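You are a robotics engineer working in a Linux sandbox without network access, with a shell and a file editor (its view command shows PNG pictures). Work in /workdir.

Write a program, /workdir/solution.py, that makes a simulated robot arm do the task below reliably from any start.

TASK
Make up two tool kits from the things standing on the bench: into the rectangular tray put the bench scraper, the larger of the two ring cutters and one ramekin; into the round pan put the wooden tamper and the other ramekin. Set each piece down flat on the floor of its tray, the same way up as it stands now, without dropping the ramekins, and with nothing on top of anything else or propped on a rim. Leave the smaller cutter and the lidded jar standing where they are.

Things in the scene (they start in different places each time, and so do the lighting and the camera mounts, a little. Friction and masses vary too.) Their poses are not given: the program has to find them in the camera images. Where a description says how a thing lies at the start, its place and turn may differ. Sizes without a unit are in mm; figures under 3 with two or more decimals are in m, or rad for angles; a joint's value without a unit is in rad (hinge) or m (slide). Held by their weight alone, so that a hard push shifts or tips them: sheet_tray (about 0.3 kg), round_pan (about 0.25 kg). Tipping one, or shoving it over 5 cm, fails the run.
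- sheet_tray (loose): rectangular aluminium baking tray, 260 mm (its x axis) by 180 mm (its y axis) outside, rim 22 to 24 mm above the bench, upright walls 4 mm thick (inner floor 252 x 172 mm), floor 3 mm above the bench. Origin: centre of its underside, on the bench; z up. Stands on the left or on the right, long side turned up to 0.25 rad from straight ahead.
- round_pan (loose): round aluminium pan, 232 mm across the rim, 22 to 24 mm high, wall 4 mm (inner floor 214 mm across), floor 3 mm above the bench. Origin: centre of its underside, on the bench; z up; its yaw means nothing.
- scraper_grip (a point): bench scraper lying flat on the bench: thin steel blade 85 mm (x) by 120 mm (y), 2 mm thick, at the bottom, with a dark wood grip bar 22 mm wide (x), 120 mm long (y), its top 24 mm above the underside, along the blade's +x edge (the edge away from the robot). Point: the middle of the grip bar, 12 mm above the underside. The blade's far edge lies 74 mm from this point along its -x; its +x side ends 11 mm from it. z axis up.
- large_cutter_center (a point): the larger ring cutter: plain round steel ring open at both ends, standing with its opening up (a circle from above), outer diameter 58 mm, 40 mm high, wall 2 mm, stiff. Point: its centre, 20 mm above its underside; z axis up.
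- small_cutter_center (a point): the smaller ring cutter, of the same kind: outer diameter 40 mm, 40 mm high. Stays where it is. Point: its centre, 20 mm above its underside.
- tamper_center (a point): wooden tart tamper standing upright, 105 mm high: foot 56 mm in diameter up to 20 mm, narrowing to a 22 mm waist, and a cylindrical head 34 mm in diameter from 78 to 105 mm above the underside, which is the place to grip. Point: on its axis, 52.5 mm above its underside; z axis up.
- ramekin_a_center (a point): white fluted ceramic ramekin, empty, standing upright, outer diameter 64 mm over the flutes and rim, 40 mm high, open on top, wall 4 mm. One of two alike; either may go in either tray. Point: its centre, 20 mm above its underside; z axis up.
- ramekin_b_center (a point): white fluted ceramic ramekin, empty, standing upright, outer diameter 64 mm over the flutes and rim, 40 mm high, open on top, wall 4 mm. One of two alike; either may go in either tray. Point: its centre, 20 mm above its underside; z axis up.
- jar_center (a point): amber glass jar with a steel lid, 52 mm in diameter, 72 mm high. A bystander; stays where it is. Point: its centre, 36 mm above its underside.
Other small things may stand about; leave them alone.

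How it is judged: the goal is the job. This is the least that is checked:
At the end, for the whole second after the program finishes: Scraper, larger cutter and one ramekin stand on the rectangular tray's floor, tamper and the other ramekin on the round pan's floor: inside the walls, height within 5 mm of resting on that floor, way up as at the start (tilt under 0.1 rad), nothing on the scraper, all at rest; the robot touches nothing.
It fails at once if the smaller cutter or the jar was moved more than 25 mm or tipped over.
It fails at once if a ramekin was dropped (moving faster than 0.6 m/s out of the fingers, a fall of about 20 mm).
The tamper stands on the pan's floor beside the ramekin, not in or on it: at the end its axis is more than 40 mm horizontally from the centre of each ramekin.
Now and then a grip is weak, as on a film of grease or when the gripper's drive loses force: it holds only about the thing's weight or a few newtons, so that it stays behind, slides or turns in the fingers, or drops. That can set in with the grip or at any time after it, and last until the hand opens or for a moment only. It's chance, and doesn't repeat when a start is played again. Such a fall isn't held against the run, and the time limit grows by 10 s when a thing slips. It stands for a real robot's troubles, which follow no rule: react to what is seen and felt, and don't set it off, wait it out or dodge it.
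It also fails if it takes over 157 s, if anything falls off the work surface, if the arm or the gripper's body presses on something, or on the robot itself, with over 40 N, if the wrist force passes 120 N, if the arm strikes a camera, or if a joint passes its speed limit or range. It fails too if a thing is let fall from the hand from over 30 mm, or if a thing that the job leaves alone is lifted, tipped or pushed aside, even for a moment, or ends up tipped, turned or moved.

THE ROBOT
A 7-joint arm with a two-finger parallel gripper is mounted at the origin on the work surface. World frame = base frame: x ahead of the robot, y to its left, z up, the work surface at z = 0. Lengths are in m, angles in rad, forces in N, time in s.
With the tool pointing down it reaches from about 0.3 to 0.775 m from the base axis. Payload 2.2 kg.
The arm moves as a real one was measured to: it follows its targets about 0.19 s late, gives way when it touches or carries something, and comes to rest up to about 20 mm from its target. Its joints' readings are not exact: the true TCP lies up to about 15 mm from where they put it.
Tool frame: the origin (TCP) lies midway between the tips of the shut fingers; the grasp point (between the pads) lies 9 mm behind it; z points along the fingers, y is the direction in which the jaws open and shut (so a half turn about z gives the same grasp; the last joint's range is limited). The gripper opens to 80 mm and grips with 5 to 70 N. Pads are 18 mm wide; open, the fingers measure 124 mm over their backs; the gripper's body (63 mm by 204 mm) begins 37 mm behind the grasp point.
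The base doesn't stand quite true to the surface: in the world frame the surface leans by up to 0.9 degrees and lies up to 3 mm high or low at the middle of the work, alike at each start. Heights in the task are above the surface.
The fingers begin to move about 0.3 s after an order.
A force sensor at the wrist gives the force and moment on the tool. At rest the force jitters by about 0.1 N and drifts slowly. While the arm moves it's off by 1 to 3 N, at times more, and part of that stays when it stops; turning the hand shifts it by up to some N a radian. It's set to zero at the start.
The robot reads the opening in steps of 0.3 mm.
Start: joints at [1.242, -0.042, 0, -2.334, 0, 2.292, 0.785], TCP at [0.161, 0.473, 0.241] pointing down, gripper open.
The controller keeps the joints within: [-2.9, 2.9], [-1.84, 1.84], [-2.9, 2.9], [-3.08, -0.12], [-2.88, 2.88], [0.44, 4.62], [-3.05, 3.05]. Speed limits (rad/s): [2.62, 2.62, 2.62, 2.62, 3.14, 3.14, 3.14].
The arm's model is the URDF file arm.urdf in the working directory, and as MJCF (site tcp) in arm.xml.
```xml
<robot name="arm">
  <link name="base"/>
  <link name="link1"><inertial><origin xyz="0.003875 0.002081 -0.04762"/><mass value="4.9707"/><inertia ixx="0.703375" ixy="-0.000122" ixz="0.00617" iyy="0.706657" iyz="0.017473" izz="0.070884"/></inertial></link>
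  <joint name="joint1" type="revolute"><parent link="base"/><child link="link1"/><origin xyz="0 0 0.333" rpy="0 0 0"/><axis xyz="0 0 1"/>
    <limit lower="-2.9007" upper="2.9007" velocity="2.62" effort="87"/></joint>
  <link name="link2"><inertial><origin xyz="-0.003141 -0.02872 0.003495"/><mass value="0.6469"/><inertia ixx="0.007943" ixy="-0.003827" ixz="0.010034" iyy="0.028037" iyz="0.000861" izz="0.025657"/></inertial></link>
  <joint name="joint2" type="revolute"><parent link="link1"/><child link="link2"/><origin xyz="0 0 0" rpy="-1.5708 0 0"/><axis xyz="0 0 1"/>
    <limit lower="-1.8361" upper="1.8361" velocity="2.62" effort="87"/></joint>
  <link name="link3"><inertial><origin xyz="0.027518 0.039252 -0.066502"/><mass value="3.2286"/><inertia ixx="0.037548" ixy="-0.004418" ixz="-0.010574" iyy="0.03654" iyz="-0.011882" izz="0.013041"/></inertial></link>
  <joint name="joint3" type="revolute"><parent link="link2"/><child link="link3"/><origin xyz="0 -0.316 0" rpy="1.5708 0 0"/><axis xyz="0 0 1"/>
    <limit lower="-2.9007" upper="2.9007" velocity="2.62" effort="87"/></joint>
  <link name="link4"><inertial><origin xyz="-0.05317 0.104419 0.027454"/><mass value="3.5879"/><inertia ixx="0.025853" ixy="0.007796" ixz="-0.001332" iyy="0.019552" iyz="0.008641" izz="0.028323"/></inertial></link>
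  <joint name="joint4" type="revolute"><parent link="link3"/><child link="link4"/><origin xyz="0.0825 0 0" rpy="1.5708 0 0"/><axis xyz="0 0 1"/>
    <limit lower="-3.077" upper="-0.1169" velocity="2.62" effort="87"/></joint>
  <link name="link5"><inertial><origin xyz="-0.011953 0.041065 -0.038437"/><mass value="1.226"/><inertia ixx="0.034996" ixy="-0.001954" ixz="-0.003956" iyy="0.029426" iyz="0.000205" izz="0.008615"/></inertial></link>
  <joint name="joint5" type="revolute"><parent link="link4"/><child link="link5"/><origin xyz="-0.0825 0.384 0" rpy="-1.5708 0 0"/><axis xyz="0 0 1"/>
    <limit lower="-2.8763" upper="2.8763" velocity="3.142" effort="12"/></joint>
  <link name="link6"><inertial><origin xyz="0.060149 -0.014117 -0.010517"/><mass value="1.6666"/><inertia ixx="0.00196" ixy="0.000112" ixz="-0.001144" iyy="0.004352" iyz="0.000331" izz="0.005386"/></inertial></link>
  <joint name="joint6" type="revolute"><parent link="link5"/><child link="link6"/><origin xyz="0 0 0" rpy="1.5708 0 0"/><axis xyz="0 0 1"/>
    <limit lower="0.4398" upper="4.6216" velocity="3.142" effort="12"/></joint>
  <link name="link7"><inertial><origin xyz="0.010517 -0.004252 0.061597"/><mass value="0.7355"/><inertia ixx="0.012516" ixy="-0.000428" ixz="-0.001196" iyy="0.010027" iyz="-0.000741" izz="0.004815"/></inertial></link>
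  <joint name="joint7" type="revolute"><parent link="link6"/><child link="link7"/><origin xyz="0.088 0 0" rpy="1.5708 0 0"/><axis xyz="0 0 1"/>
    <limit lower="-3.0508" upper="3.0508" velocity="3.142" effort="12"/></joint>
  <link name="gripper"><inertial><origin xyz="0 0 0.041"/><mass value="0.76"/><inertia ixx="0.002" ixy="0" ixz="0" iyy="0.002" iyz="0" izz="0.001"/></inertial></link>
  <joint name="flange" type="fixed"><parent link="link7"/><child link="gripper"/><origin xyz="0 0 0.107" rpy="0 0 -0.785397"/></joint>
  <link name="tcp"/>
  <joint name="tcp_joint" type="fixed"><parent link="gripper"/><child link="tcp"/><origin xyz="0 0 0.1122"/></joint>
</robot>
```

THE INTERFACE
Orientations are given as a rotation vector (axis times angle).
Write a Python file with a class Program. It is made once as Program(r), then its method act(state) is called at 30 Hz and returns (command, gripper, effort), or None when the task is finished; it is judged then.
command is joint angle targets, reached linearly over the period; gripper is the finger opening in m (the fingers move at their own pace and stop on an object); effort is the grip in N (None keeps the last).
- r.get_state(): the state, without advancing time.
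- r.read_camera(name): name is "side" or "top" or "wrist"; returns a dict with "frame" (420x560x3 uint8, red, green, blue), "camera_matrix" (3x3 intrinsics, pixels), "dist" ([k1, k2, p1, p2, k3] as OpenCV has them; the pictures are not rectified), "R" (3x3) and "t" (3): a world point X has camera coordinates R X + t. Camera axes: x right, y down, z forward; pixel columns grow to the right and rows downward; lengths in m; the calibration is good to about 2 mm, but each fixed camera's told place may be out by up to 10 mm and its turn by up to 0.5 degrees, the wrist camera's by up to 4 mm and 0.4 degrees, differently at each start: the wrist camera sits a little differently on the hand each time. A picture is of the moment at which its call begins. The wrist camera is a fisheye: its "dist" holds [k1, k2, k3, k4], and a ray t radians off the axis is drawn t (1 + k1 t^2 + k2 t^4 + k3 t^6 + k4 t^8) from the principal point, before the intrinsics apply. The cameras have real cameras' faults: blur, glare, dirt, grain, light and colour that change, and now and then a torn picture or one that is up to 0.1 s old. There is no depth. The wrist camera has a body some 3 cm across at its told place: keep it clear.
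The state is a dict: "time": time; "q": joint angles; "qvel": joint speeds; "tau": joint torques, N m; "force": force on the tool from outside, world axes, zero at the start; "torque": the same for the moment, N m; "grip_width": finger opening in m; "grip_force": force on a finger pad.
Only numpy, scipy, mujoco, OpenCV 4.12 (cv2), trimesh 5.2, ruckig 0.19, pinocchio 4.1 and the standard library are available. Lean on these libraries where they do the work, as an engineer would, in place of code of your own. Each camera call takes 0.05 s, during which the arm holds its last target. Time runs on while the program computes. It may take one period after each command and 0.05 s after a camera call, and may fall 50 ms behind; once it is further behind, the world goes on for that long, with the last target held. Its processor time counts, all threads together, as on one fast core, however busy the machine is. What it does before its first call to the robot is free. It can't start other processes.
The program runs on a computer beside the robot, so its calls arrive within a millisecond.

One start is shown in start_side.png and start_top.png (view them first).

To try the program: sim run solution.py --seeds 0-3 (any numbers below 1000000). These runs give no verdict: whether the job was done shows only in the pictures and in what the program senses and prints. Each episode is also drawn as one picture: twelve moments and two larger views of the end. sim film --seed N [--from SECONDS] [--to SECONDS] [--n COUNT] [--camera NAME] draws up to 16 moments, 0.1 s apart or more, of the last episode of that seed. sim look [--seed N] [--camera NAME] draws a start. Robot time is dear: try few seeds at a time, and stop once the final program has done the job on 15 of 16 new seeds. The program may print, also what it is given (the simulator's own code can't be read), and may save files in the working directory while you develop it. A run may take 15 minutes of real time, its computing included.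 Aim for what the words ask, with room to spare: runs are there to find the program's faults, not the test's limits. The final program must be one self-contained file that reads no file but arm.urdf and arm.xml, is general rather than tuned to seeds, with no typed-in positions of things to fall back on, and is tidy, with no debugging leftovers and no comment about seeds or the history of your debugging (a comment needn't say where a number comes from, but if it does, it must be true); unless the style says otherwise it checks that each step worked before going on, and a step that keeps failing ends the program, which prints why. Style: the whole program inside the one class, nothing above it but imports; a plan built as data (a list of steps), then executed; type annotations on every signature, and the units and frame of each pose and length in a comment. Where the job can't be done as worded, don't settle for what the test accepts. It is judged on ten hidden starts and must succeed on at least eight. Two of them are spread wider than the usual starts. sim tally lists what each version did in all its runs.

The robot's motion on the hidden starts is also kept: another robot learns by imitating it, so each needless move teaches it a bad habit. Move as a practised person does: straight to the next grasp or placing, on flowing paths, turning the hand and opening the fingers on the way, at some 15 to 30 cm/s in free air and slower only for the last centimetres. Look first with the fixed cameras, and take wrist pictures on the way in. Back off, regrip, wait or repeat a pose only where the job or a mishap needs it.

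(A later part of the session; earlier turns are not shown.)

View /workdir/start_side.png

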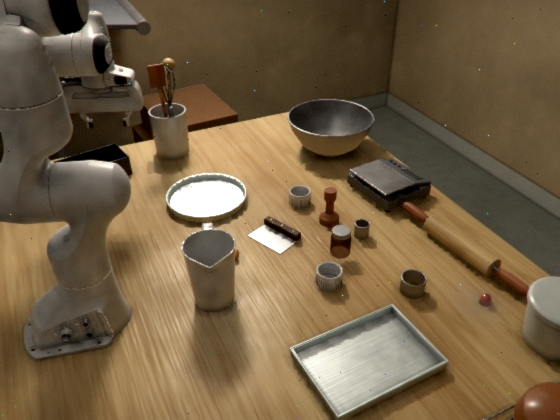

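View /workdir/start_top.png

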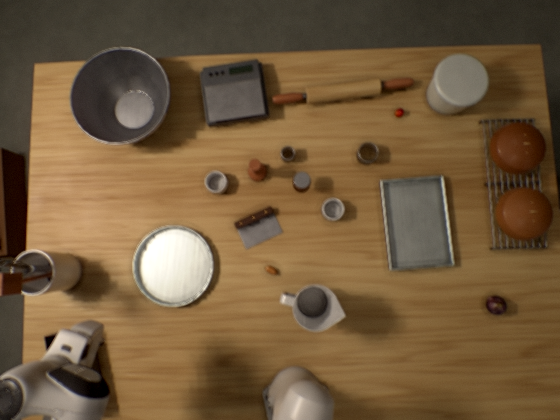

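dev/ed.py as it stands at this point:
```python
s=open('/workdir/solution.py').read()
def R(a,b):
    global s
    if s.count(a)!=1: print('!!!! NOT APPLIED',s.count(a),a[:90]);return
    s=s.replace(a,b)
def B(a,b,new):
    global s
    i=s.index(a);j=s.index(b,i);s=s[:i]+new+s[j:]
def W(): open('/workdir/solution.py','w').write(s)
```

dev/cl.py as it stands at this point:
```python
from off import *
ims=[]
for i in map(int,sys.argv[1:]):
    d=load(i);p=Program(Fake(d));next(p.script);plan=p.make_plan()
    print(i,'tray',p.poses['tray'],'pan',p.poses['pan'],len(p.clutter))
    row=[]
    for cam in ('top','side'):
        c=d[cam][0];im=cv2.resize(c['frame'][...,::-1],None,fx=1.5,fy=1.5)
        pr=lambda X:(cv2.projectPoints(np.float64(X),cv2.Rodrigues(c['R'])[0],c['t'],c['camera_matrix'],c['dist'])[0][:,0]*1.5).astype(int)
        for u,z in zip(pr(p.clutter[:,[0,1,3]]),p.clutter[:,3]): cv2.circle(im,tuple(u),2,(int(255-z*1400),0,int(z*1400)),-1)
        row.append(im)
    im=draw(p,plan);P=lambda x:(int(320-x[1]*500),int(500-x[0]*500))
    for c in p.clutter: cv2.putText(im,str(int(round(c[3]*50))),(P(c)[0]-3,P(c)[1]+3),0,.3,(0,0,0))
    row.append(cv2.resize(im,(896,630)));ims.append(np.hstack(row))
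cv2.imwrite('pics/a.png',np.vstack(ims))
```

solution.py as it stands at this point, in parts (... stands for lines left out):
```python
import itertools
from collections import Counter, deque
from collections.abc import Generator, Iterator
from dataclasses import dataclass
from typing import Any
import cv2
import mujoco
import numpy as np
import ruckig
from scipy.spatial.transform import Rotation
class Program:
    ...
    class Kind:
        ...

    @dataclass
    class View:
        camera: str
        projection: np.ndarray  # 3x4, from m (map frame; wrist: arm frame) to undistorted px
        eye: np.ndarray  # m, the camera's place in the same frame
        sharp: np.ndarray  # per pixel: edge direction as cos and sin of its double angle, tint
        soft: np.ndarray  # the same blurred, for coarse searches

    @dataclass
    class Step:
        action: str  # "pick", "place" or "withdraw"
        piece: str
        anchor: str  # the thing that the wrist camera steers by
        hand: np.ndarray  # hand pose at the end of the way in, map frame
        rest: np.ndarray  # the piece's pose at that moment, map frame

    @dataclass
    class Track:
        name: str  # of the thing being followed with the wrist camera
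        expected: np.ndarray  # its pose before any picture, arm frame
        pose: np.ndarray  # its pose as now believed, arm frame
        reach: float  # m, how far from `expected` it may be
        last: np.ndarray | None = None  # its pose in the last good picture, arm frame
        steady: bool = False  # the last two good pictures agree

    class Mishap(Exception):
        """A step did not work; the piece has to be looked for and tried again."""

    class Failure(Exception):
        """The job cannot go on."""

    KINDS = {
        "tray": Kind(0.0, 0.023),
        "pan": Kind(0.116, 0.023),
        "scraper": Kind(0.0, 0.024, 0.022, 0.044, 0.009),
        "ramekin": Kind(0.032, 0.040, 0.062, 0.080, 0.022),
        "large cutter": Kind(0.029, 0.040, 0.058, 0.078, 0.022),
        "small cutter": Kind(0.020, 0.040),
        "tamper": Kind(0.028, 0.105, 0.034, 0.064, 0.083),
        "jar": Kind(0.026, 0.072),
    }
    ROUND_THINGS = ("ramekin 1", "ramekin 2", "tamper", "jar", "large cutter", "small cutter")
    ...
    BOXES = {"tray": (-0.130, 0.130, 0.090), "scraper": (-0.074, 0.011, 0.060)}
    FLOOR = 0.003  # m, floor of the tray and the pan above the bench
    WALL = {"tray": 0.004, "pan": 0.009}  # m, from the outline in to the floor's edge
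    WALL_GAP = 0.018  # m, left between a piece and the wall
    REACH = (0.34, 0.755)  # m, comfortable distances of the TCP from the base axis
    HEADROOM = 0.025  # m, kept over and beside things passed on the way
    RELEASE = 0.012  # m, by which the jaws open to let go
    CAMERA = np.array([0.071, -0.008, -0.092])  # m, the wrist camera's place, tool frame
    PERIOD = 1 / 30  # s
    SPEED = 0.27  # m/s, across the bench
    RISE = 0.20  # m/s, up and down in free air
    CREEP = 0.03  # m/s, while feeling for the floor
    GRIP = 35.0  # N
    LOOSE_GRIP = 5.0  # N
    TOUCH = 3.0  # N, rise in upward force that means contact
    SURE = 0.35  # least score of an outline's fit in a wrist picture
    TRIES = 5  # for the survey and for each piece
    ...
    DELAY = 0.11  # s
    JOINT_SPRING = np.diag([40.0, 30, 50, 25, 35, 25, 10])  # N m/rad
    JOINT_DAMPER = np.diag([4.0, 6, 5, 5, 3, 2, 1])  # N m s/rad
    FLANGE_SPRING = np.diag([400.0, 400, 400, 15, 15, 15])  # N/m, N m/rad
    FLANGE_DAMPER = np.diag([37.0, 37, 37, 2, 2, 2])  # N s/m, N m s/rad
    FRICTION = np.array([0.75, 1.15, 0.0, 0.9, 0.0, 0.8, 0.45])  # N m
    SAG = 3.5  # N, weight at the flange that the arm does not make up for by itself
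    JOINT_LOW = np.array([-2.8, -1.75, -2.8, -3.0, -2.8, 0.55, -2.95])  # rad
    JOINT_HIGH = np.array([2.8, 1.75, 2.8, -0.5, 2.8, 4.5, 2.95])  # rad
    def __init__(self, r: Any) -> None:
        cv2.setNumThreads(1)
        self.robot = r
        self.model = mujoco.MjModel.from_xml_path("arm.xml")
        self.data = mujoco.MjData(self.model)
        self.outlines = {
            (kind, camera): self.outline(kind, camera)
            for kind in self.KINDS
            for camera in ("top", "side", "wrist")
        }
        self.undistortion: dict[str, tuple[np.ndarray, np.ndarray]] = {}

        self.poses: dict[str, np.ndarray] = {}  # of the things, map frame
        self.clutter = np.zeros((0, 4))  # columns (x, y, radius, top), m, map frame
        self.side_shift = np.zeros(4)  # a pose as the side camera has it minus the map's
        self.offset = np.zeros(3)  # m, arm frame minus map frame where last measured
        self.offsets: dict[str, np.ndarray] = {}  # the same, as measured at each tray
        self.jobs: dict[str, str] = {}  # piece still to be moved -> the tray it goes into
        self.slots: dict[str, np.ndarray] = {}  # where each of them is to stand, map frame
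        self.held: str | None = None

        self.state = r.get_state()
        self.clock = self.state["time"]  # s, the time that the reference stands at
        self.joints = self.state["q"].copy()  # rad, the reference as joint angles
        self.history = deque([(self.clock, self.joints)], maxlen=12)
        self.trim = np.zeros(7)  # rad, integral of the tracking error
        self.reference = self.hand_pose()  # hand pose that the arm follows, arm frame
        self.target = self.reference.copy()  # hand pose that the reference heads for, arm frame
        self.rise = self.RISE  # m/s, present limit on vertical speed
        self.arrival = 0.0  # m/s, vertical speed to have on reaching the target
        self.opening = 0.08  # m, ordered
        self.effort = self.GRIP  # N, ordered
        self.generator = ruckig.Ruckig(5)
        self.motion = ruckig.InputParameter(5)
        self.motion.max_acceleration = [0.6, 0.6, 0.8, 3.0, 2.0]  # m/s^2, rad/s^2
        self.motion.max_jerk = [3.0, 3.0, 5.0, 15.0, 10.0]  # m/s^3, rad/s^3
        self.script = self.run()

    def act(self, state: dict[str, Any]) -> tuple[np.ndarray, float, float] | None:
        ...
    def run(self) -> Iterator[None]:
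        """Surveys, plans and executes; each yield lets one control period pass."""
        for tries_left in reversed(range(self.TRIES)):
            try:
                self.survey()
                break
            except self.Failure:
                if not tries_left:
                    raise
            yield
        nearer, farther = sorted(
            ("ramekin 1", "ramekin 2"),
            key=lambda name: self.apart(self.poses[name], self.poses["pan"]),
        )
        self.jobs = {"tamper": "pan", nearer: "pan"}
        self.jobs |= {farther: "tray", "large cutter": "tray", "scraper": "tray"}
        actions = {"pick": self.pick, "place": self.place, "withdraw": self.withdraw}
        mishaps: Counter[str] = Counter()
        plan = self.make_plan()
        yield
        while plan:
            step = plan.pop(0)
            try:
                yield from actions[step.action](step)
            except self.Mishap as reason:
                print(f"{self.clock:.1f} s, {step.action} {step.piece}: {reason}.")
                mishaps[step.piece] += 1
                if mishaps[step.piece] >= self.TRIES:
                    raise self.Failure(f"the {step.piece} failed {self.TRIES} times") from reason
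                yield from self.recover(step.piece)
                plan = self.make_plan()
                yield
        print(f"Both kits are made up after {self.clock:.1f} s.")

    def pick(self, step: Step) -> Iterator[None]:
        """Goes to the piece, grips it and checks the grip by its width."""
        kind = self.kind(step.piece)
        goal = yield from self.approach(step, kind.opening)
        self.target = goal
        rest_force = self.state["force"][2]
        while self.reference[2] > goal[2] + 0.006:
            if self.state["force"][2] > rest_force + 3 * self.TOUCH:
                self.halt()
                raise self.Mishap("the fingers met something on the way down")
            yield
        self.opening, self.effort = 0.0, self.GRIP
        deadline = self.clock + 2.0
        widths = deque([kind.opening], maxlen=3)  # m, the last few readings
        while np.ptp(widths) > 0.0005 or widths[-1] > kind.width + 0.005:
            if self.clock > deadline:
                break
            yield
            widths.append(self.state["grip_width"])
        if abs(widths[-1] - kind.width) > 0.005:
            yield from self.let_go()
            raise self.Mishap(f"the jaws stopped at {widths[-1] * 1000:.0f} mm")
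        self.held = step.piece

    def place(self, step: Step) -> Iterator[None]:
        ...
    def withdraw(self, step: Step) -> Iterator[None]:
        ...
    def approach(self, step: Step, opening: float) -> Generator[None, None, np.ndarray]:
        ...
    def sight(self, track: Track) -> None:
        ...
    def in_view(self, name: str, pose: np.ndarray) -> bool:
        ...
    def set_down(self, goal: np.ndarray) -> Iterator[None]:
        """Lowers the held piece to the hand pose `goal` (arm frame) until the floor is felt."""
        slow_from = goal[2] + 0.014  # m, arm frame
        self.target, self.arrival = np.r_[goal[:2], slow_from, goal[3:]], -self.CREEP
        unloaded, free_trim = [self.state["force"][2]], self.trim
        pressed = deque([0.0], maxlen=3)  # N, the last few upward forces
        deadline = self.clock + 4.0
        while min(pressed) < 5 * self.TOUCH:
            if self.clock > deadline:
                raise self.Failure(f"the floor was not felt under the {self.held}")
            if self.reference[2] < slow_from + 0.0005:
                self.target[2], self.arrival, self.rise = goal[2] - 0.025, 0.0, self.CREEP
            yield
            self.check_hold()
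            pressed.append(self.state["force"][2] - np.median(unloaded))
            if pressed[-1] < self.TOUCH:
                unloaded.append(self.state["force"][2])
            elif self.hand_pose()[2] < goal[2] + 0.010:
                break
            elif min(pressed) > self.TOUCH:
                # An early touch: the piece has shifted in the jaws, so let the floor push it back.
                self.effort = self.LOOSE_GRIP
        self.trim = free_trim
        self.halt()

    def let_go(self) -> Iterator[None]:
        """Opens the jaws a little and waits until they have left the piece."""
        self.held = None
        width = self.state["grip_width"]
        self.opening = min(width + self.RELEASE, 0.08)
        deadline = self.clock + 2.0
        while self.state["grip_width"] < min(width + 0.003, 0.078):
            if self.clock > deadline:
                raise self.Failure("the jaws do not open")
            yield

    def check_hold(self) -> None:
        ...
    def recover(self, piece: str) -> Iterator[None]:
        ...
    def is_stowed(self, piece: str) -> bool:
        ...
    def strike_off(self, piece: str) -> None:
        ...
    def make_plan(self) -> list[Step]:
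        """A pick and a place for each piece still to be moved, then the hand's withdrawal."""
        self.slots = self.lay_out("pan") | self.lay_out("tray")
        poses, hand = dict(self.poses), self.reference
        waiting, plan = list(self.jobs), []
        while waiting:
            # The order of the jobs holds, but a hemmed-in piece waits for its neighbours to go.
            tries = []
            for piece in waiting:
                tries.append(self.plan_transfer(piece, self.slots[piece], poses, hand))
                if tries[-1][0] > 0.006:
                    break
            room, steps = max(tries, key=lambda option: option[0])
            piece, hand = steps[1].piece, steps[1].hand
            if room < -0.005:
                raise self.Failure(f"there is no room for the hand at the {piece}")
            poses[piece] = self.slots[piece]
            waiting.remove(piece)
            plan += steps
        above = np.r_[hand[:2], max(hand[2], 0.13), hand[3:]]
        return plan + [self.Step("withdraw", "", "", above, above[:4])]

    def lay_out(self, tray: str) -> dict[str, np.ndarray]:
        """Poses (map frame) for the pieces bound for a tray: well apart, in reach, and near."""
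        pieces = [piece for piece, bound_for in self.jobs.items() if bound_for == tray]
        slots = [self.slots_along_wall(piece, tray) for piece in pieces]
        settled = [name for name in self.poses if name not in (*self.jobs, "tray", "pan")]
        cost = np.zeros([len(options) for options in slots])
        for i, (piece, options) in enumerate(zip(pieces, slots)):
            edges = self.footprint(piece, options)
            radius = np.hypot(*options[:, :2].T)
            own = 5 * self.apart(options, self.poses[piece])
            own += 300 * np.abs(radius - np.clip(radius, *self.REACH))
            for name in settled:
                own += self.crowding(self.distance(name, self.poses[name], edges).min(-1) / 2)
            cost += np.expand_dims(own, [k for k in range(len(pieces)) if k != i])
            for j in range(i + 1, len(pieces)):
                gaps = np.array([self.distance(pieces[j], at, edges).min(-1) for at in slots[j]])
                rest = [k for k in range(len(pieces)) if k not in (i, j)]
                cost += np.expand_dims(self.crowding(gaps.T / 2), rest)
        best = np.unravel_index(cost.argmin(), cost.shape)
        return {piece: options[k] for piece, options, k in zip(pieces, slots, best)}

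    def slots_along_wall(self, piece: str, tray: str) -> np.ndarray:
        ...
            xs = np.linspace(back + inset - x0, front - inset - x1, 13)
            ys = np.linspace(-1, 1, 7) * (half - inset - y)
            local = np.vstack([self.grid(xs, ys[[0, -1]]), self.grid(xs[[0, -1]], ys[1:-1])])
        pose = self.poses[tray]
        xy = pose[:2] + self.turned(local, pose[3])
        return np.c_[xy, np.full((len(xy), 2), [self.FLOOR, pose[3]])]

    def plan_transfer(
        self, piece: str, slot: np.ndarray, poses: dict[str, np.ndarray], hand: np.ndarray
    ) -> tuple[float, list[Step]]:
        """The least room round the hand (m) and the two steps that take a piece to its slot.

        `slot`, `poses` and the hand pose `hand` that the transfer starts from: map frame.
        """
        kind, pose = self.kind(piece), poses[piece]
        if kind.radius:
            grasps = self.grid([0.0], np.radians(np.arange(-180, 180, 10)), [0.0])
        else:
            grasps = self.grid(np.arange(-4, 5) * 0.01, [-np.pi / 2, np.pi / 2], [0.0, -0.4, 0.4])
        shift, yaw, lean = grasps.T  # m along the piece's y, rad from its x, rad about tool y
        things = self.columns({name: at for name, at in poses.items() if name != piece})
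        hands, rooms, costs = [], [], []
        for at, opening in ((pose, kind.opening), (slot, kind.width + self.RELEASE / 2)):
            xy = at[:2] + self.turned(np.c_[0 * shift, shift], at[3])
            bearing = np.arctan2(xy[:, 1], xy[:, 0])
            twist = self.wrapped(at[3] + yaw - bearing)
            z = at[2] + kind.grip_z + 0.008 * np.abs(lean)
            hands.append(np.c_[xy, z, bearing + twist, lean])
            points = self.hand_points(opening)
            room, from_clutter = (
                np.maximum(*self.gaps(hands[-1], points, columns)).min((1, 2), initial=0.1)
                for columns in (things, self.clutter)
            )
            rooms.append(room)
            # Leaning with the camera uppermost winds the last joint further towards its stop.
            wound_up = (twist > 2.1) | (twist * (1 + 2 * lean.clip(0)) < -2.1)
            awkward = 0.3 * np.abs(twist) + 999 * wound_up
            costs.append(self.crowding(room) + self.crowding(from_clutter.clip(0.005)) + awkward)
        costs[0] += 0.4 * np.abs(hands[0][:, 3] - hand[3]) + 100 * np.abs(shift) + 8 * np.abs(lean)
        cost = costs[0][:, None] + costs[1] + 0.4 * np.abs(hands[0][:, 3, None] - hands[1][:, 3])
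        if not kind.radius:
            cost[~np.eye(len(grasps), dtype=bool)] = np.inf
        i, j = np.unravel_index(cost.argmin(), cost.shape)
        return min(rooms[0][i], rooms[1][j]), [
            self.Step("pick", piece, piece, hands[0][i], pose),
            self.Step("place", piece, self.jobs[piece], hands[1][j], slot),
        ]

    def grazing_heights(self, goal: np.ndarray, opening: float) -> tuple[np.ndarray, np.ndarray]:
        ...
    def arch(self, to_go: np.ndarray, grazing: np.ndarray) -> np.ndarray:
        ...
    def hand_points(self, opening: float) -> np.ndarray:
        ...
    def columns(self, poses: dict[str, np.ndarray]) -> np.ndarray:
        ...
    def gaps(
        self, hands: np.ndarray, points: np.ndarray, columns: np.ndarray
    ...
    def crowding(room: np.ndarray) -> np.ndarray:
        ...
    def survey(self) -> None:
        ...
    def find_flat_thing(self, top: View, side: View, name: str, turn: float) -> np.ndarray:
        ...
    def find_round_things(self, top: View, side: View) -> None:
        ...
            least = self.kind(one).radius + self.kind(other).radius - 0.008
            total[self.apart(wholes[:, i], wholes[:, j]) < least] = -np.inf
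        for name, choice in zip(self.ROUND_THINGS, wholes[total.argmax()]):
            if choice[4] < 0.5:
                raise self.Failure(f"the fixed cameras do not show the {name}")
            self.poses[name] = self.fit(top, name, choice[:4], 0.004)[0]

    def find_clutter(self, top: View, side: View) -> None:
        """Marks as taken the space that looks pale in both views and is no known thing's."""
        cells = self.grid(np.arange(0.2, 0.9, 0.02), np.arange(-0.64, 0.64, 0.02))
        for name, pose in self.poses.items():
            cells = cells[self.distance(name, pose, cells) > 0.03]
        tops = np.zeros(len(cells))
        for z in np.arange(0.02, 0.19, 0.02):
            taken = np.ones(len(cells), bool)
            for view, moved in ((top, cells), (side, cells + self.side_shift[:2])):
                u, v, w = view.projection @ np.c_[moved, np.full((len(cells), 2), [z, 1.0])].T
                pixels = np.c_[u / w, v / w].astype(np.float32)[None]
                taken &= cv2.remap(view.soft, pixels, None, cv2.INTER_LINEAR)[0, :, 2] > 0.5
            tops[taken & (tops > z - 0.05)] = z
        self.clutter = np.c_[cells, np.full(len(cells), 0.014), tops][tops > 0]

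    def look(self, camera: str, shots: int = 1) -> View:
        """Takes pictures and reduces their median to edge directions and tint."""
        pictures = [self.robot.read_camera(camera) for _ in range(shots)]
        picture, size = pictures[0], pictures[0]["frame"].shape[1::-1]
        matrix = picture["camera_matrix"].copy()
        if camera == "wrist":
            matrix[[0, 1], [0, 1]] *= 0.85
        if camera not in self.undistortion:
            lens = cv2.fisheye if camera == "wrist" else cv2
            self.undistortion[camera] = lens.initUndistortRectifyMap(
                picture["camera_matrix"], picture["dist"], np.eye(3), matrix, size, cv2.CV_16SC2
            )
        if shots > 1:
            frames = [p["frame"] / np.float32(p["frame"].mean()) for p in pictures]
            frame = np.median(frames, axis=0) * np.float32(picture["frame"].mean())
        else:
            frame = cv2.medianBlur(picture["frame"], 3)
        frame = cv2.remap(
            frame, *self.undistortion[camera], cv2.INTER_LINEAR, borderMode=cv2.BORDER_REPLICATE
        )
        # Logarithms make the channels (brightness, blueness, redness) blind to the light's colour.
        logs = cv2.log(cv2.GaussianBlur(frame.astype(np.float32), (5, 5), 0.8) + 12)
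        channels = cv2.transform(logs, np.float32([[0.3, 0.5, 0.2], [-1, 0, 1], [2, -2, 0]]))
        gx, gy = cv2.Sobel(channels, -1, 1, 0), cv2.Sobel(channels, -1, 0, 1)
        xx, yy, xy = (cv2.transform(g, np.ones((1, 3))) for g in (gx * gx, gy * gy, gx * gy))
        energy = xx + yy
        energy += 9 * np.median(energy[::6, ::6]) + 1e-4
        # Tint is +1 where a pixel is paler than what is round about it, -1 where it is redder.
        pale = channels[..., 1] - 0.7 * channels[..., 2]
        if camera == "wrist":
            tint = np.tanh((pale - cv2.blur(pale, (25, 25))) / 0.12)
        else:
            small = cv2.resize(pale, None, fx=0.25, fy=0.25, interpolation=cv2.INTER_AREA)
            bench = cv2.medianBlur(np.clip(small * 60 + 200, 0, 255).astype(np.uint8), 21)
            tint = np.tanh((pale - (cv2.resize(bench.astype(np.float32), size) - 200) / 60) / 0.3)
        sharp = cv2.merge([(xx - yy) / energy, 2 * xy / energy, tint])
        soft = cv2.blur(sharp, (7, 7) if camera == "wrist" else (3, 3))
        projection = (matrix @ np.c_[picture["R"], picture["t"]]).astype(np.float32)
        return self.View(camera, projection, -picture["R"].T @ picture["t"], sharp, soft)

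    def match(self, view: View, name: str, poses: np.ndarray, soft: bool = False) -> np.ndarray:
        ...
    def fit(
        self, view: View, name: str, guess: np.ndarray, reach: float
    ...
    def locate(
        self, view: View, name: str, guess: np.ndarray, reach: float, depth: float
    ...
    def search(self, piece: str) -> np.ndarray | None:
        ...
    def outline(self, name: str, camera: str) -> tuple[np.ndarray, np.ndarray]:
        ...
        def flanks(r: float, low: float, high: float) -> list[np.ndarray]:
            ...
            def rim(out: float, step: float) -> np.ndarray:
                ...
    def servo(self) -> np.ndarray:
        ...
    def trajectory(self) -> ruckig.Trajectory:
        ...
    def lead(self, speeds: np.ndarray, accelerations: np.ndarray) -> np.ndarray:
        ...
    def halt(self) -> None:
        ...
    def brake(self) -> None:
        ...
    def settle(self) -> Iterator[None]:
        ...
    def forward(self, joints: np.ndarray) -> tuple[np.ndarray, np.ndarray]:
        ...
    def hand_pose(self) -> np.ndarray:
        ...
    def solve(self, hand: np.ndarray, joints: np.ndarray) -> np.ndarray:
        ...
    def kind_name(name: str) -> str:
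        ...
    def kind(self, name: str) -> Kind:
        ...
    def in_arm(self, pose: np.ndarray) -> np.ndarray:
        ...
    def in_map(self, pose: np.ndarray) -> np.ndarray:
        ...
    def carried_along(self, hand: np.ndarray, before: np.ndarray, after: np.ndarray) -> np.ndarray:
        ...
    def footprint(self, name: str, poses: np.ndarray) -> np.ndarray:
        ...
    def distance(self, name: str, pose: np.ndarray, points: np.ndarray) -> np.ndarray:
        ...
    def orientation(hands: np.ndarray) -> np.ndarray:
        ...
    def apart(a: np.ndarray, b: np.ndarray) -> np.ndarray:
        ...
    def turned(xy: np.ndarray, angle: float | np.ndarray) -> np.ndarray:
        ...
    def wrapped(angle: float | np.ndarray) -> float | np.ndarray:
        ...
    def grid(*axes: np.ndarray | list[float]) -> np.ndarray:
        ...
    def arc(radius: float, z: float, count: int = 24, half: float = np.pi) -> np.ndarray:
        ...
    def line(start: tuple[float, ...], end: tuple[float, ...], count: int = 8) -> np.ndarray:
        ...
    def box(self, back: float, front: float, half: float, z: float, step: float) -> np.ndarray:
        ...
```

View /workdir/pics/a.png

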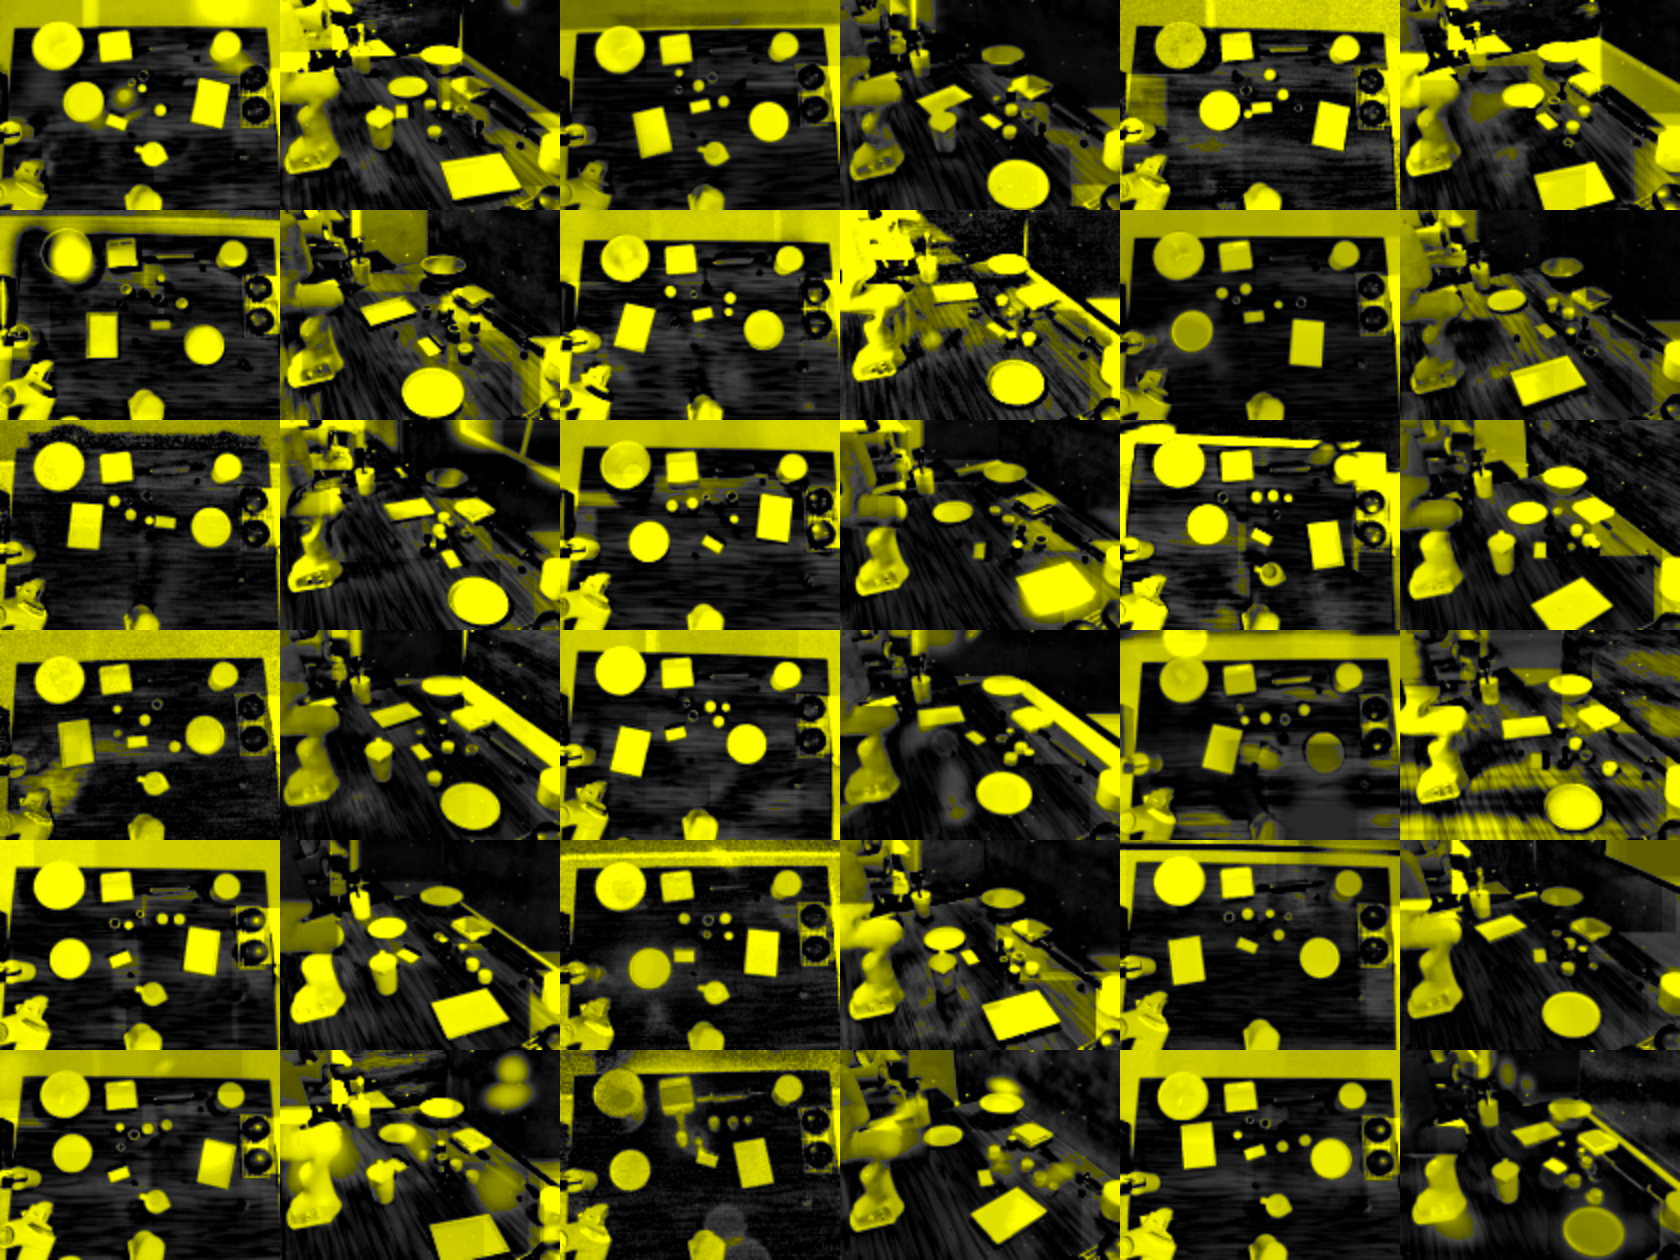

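```bash
cd /workdir/dev && cat > e20.py <<'E'
from ed import *
R('''        soft: np.ndarray  # the same blurred, for coarse searches
''','''        soft: np.ndarray  # the same blurred, for coarse searches
        pale: np.ndarray  # per pixel: how far the colour is from the bench's red-brown
''')
R('''        """A step did not work; the piece has to be looked for and tried again."""''',
  '''        """A step did not work and has to be planned and tried again."""''')
R('''        self.held: str | None = None
''','''        self.held: str | None = None
        self.grasp = np.zeros(3)  # the hold on it, as `grasps` gives it
''')
R('''                yield from self.recover(step.piece)
''','''                if not self.held:
                    yield from self.recover(step.piece)
''')
R('''        self.held = step.piece

''','''        self.held, self.grasp = step.piece, step.grasp

''')
R('''        rest: np.ndarray  # the piece's pose at that moment, map frame
''','''        rest: np.ndarray  # the piece's pose at that moment, map frame
        grasp: np.ndarray | None = None  # for a pick: the hold to take, as `grasps` gives it
''')
B('''        unloaded, free_trim =''','''    def let_go''','''        unloaded, free_trim, free_torque = [self.state["force"][2]], self.trim, self.state["torque"]
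        pressed = deque([0.0], maxlen=3)  # N, the last few upward forces
        deadline = self.clock + 4.0
        while True:
            if self.clock > deadline:
                raise self.Failure(f"the floor was not felt under the {self.held}")
            if self.reference[2] < slow_from + 0.0005:
                self.target[2], self.arrival, self.rise = goal[2] - 0.025, 0.0, self.CREEP
            yield
            self.check_hold()
            pressed.append(self.state["force"][2] - np.median(unloaded))
            near_floor = self.hand_pose()[2] < goal[2] + 0.010
            if pressed[-1] < self.TOUCH:
                unloaded.append(self.state["force"][2])
            elif near_floor or min(pressed) > 5 * self.TOUCH:
                break
            elif min(pressed) > self.TOUCH:
                # An early touch: the piece has shifted in the jaws, so let the floor push it back.
                self.effort = self.LOOSE_GRIP
        self.trim = free_trim
        self.halt()
        if not near_floor:
            # The moment tells where the obstacle touches the hand.
            lever = np.cross([0, 0, 1], self.state["torque"] - free_torque) / pressed[-1]
            x, y, z = self.reference[:3] - self.offset + lever.clip(-0.1, 0.1)
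            self.clutter = np.vstack([self.clutter, [x, y, 0.04, z + 0.08]])
            self.effort = self.GRIP
            raise self.Mishap("something stopped the hand above the floor")

''')
B('''        waiting, plan = list(self.jobs), []''','''            room, steps = max(''','''        waiting, plan = sorted(self.jobs, key=lambda piece: piece != self.held), []
        while waiting:
            # The order of the jobs holds, but a hemmed-in piece waits for its neighbours to go.
            tries = []
            for piece in waiting:
                tries.append(self.plan_transfer(piece, self.slots[piece], poses, hand))
                if tries[-1][0] > 0.006 or piece == self.held:
                    break
''')
R('''            plan += steps
''','''            plan += steps[1:] if piece == self.held else steps
''')
R('''        cost = np.zeros([len(options) for options in slots])
''','''        tall = self.clutter[self.clutter[:, 3] > 0.05]
        cost = np.zeros([len(options) for options in slots])
''')
R('''            for name in settled:
                own +=''','''            elbow_room = (self.apart(options[:, None], tall) - tall[:, 2]).min(1, initial=1.0)
            own += (np.maximum(0.125 - elbow_room, 0.0) / 0.02) ** 2
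            for name in settled:
                own +=''')
B('''        kind, pose = self.kind(piece), poses[piece]
        if kind.radius:''','''        things = self.columns({name: at for name, at in poses.items() if name != piece})''','''        kind, pose, grasps = self.kind(piece), poses[piece], self.grasps(piece)
        shift, yaw, lean = grasps.T
''')
R('''    def plan_transfer(''','''    def grasps(self, piece: str) -> np.ndarray:
        """The holds to choose from: rows (m along the piece's y, rad from its x, rad of lean)."""
        if self.kind(piece).radius:
            return self.grid([0.0], np.radians(np.arange(-180, 180, 10)), [0.0])
        if piece == self.held:
            return self.grasp[None]
        return self.grid(np.arange(-4, 5) * 0.01, [-np.pi / 2, np.pi / 2], [0.0, -0.4, 0.4])

    def plan_transfer(''')
R('''            costs.append(self.crowding(room) + self.crowding(from_clutter.clip(0.005)) + awkward)
''','''            # The clutter map is rough, so it calls for a wider berth but rules nothing out.
            risky = (np.maximum(0.03 - from_clutter, 0.0) / 0.009) ** 2
            costs.append(self.crowding(room) + risky + awkward)
''')
R('''hands[0][i], pose),''','''hands[0][i], pose, grasps[i]),''')
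B('''    def find_clutter(''','''    def look(''','''    def find_clutter(self, top: View, side: View) -> None:
        """Marks as taken the space that looks pale in both views and is no known thing's."""
        cells = self.grid(np.arange(0.2, 0.9, 0.02), np.arange(-0.7, 0.7, 0.02))
        heights = np.arange(0.02, 0.19, 0.01)
        points = np.c_[np.repeat(cells, len(heights), axis=0), np.tile(heights, len(cells))]
        for view, shift in ((top, 0.0), (side, self.side_shift[:3])):
            small = cv2.resize(view.pale, None, fx=0.25, fy=0.25, interpolation=cv2.INTER_AREA)
            bench = cv2.morphologyEx(cv2.medianBlur(small, 5), cv2.MORPH_OPEN, np.ones((35, 35)))
            paler = view.pale - cv2.resize(bench, view.pale.shape[::-1])
            pixels = cv2.perspectiveTransform((points + shift)[None], view.projection)
            x, y = np.rint(pixels[0]).T.astype(int)
            height, width = paler.shape
            points = points[paler[y.clip(0, height - 1), x.clip(0, width - 1)] > 0.35]
        for name, pose in self.poses.items():
            for z in (0.0, self.kind(name).height):
                behind = top.eye + (points - top.eye) * (top.eye[2] - z) / (top.eye[2] - points[:, 2:])
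                points = points[self.distance(name, pose, behind) > 0.015]
        tops = {(x, y): z for x, y, z in points}
        self.clutter = np.array([[x, y, 0.014, z] for (x, y), z in tops.items()]).reshape(-1, 4)

''')
R('''picture["t"], sharp, soft)''','''picture["t"], sharp, soft, pale)''')
W()
E
python3 e20.py && python3 cl.py 315 3 115
```

View /workdir/pics/a.png

```text
315 tray [0.579 0.393 0.    0.112] pan [ 0.501 -0.395  0.     0.   ] 406
3 tray [0.38  0.254 0.    0.03 ] pan [ 0.339 -0.35   0.     0.   ] 575
115 tray [ 0.443 -0.287  0.     0.162] pan [0.418 0.426 0.    0.   ] 469
```

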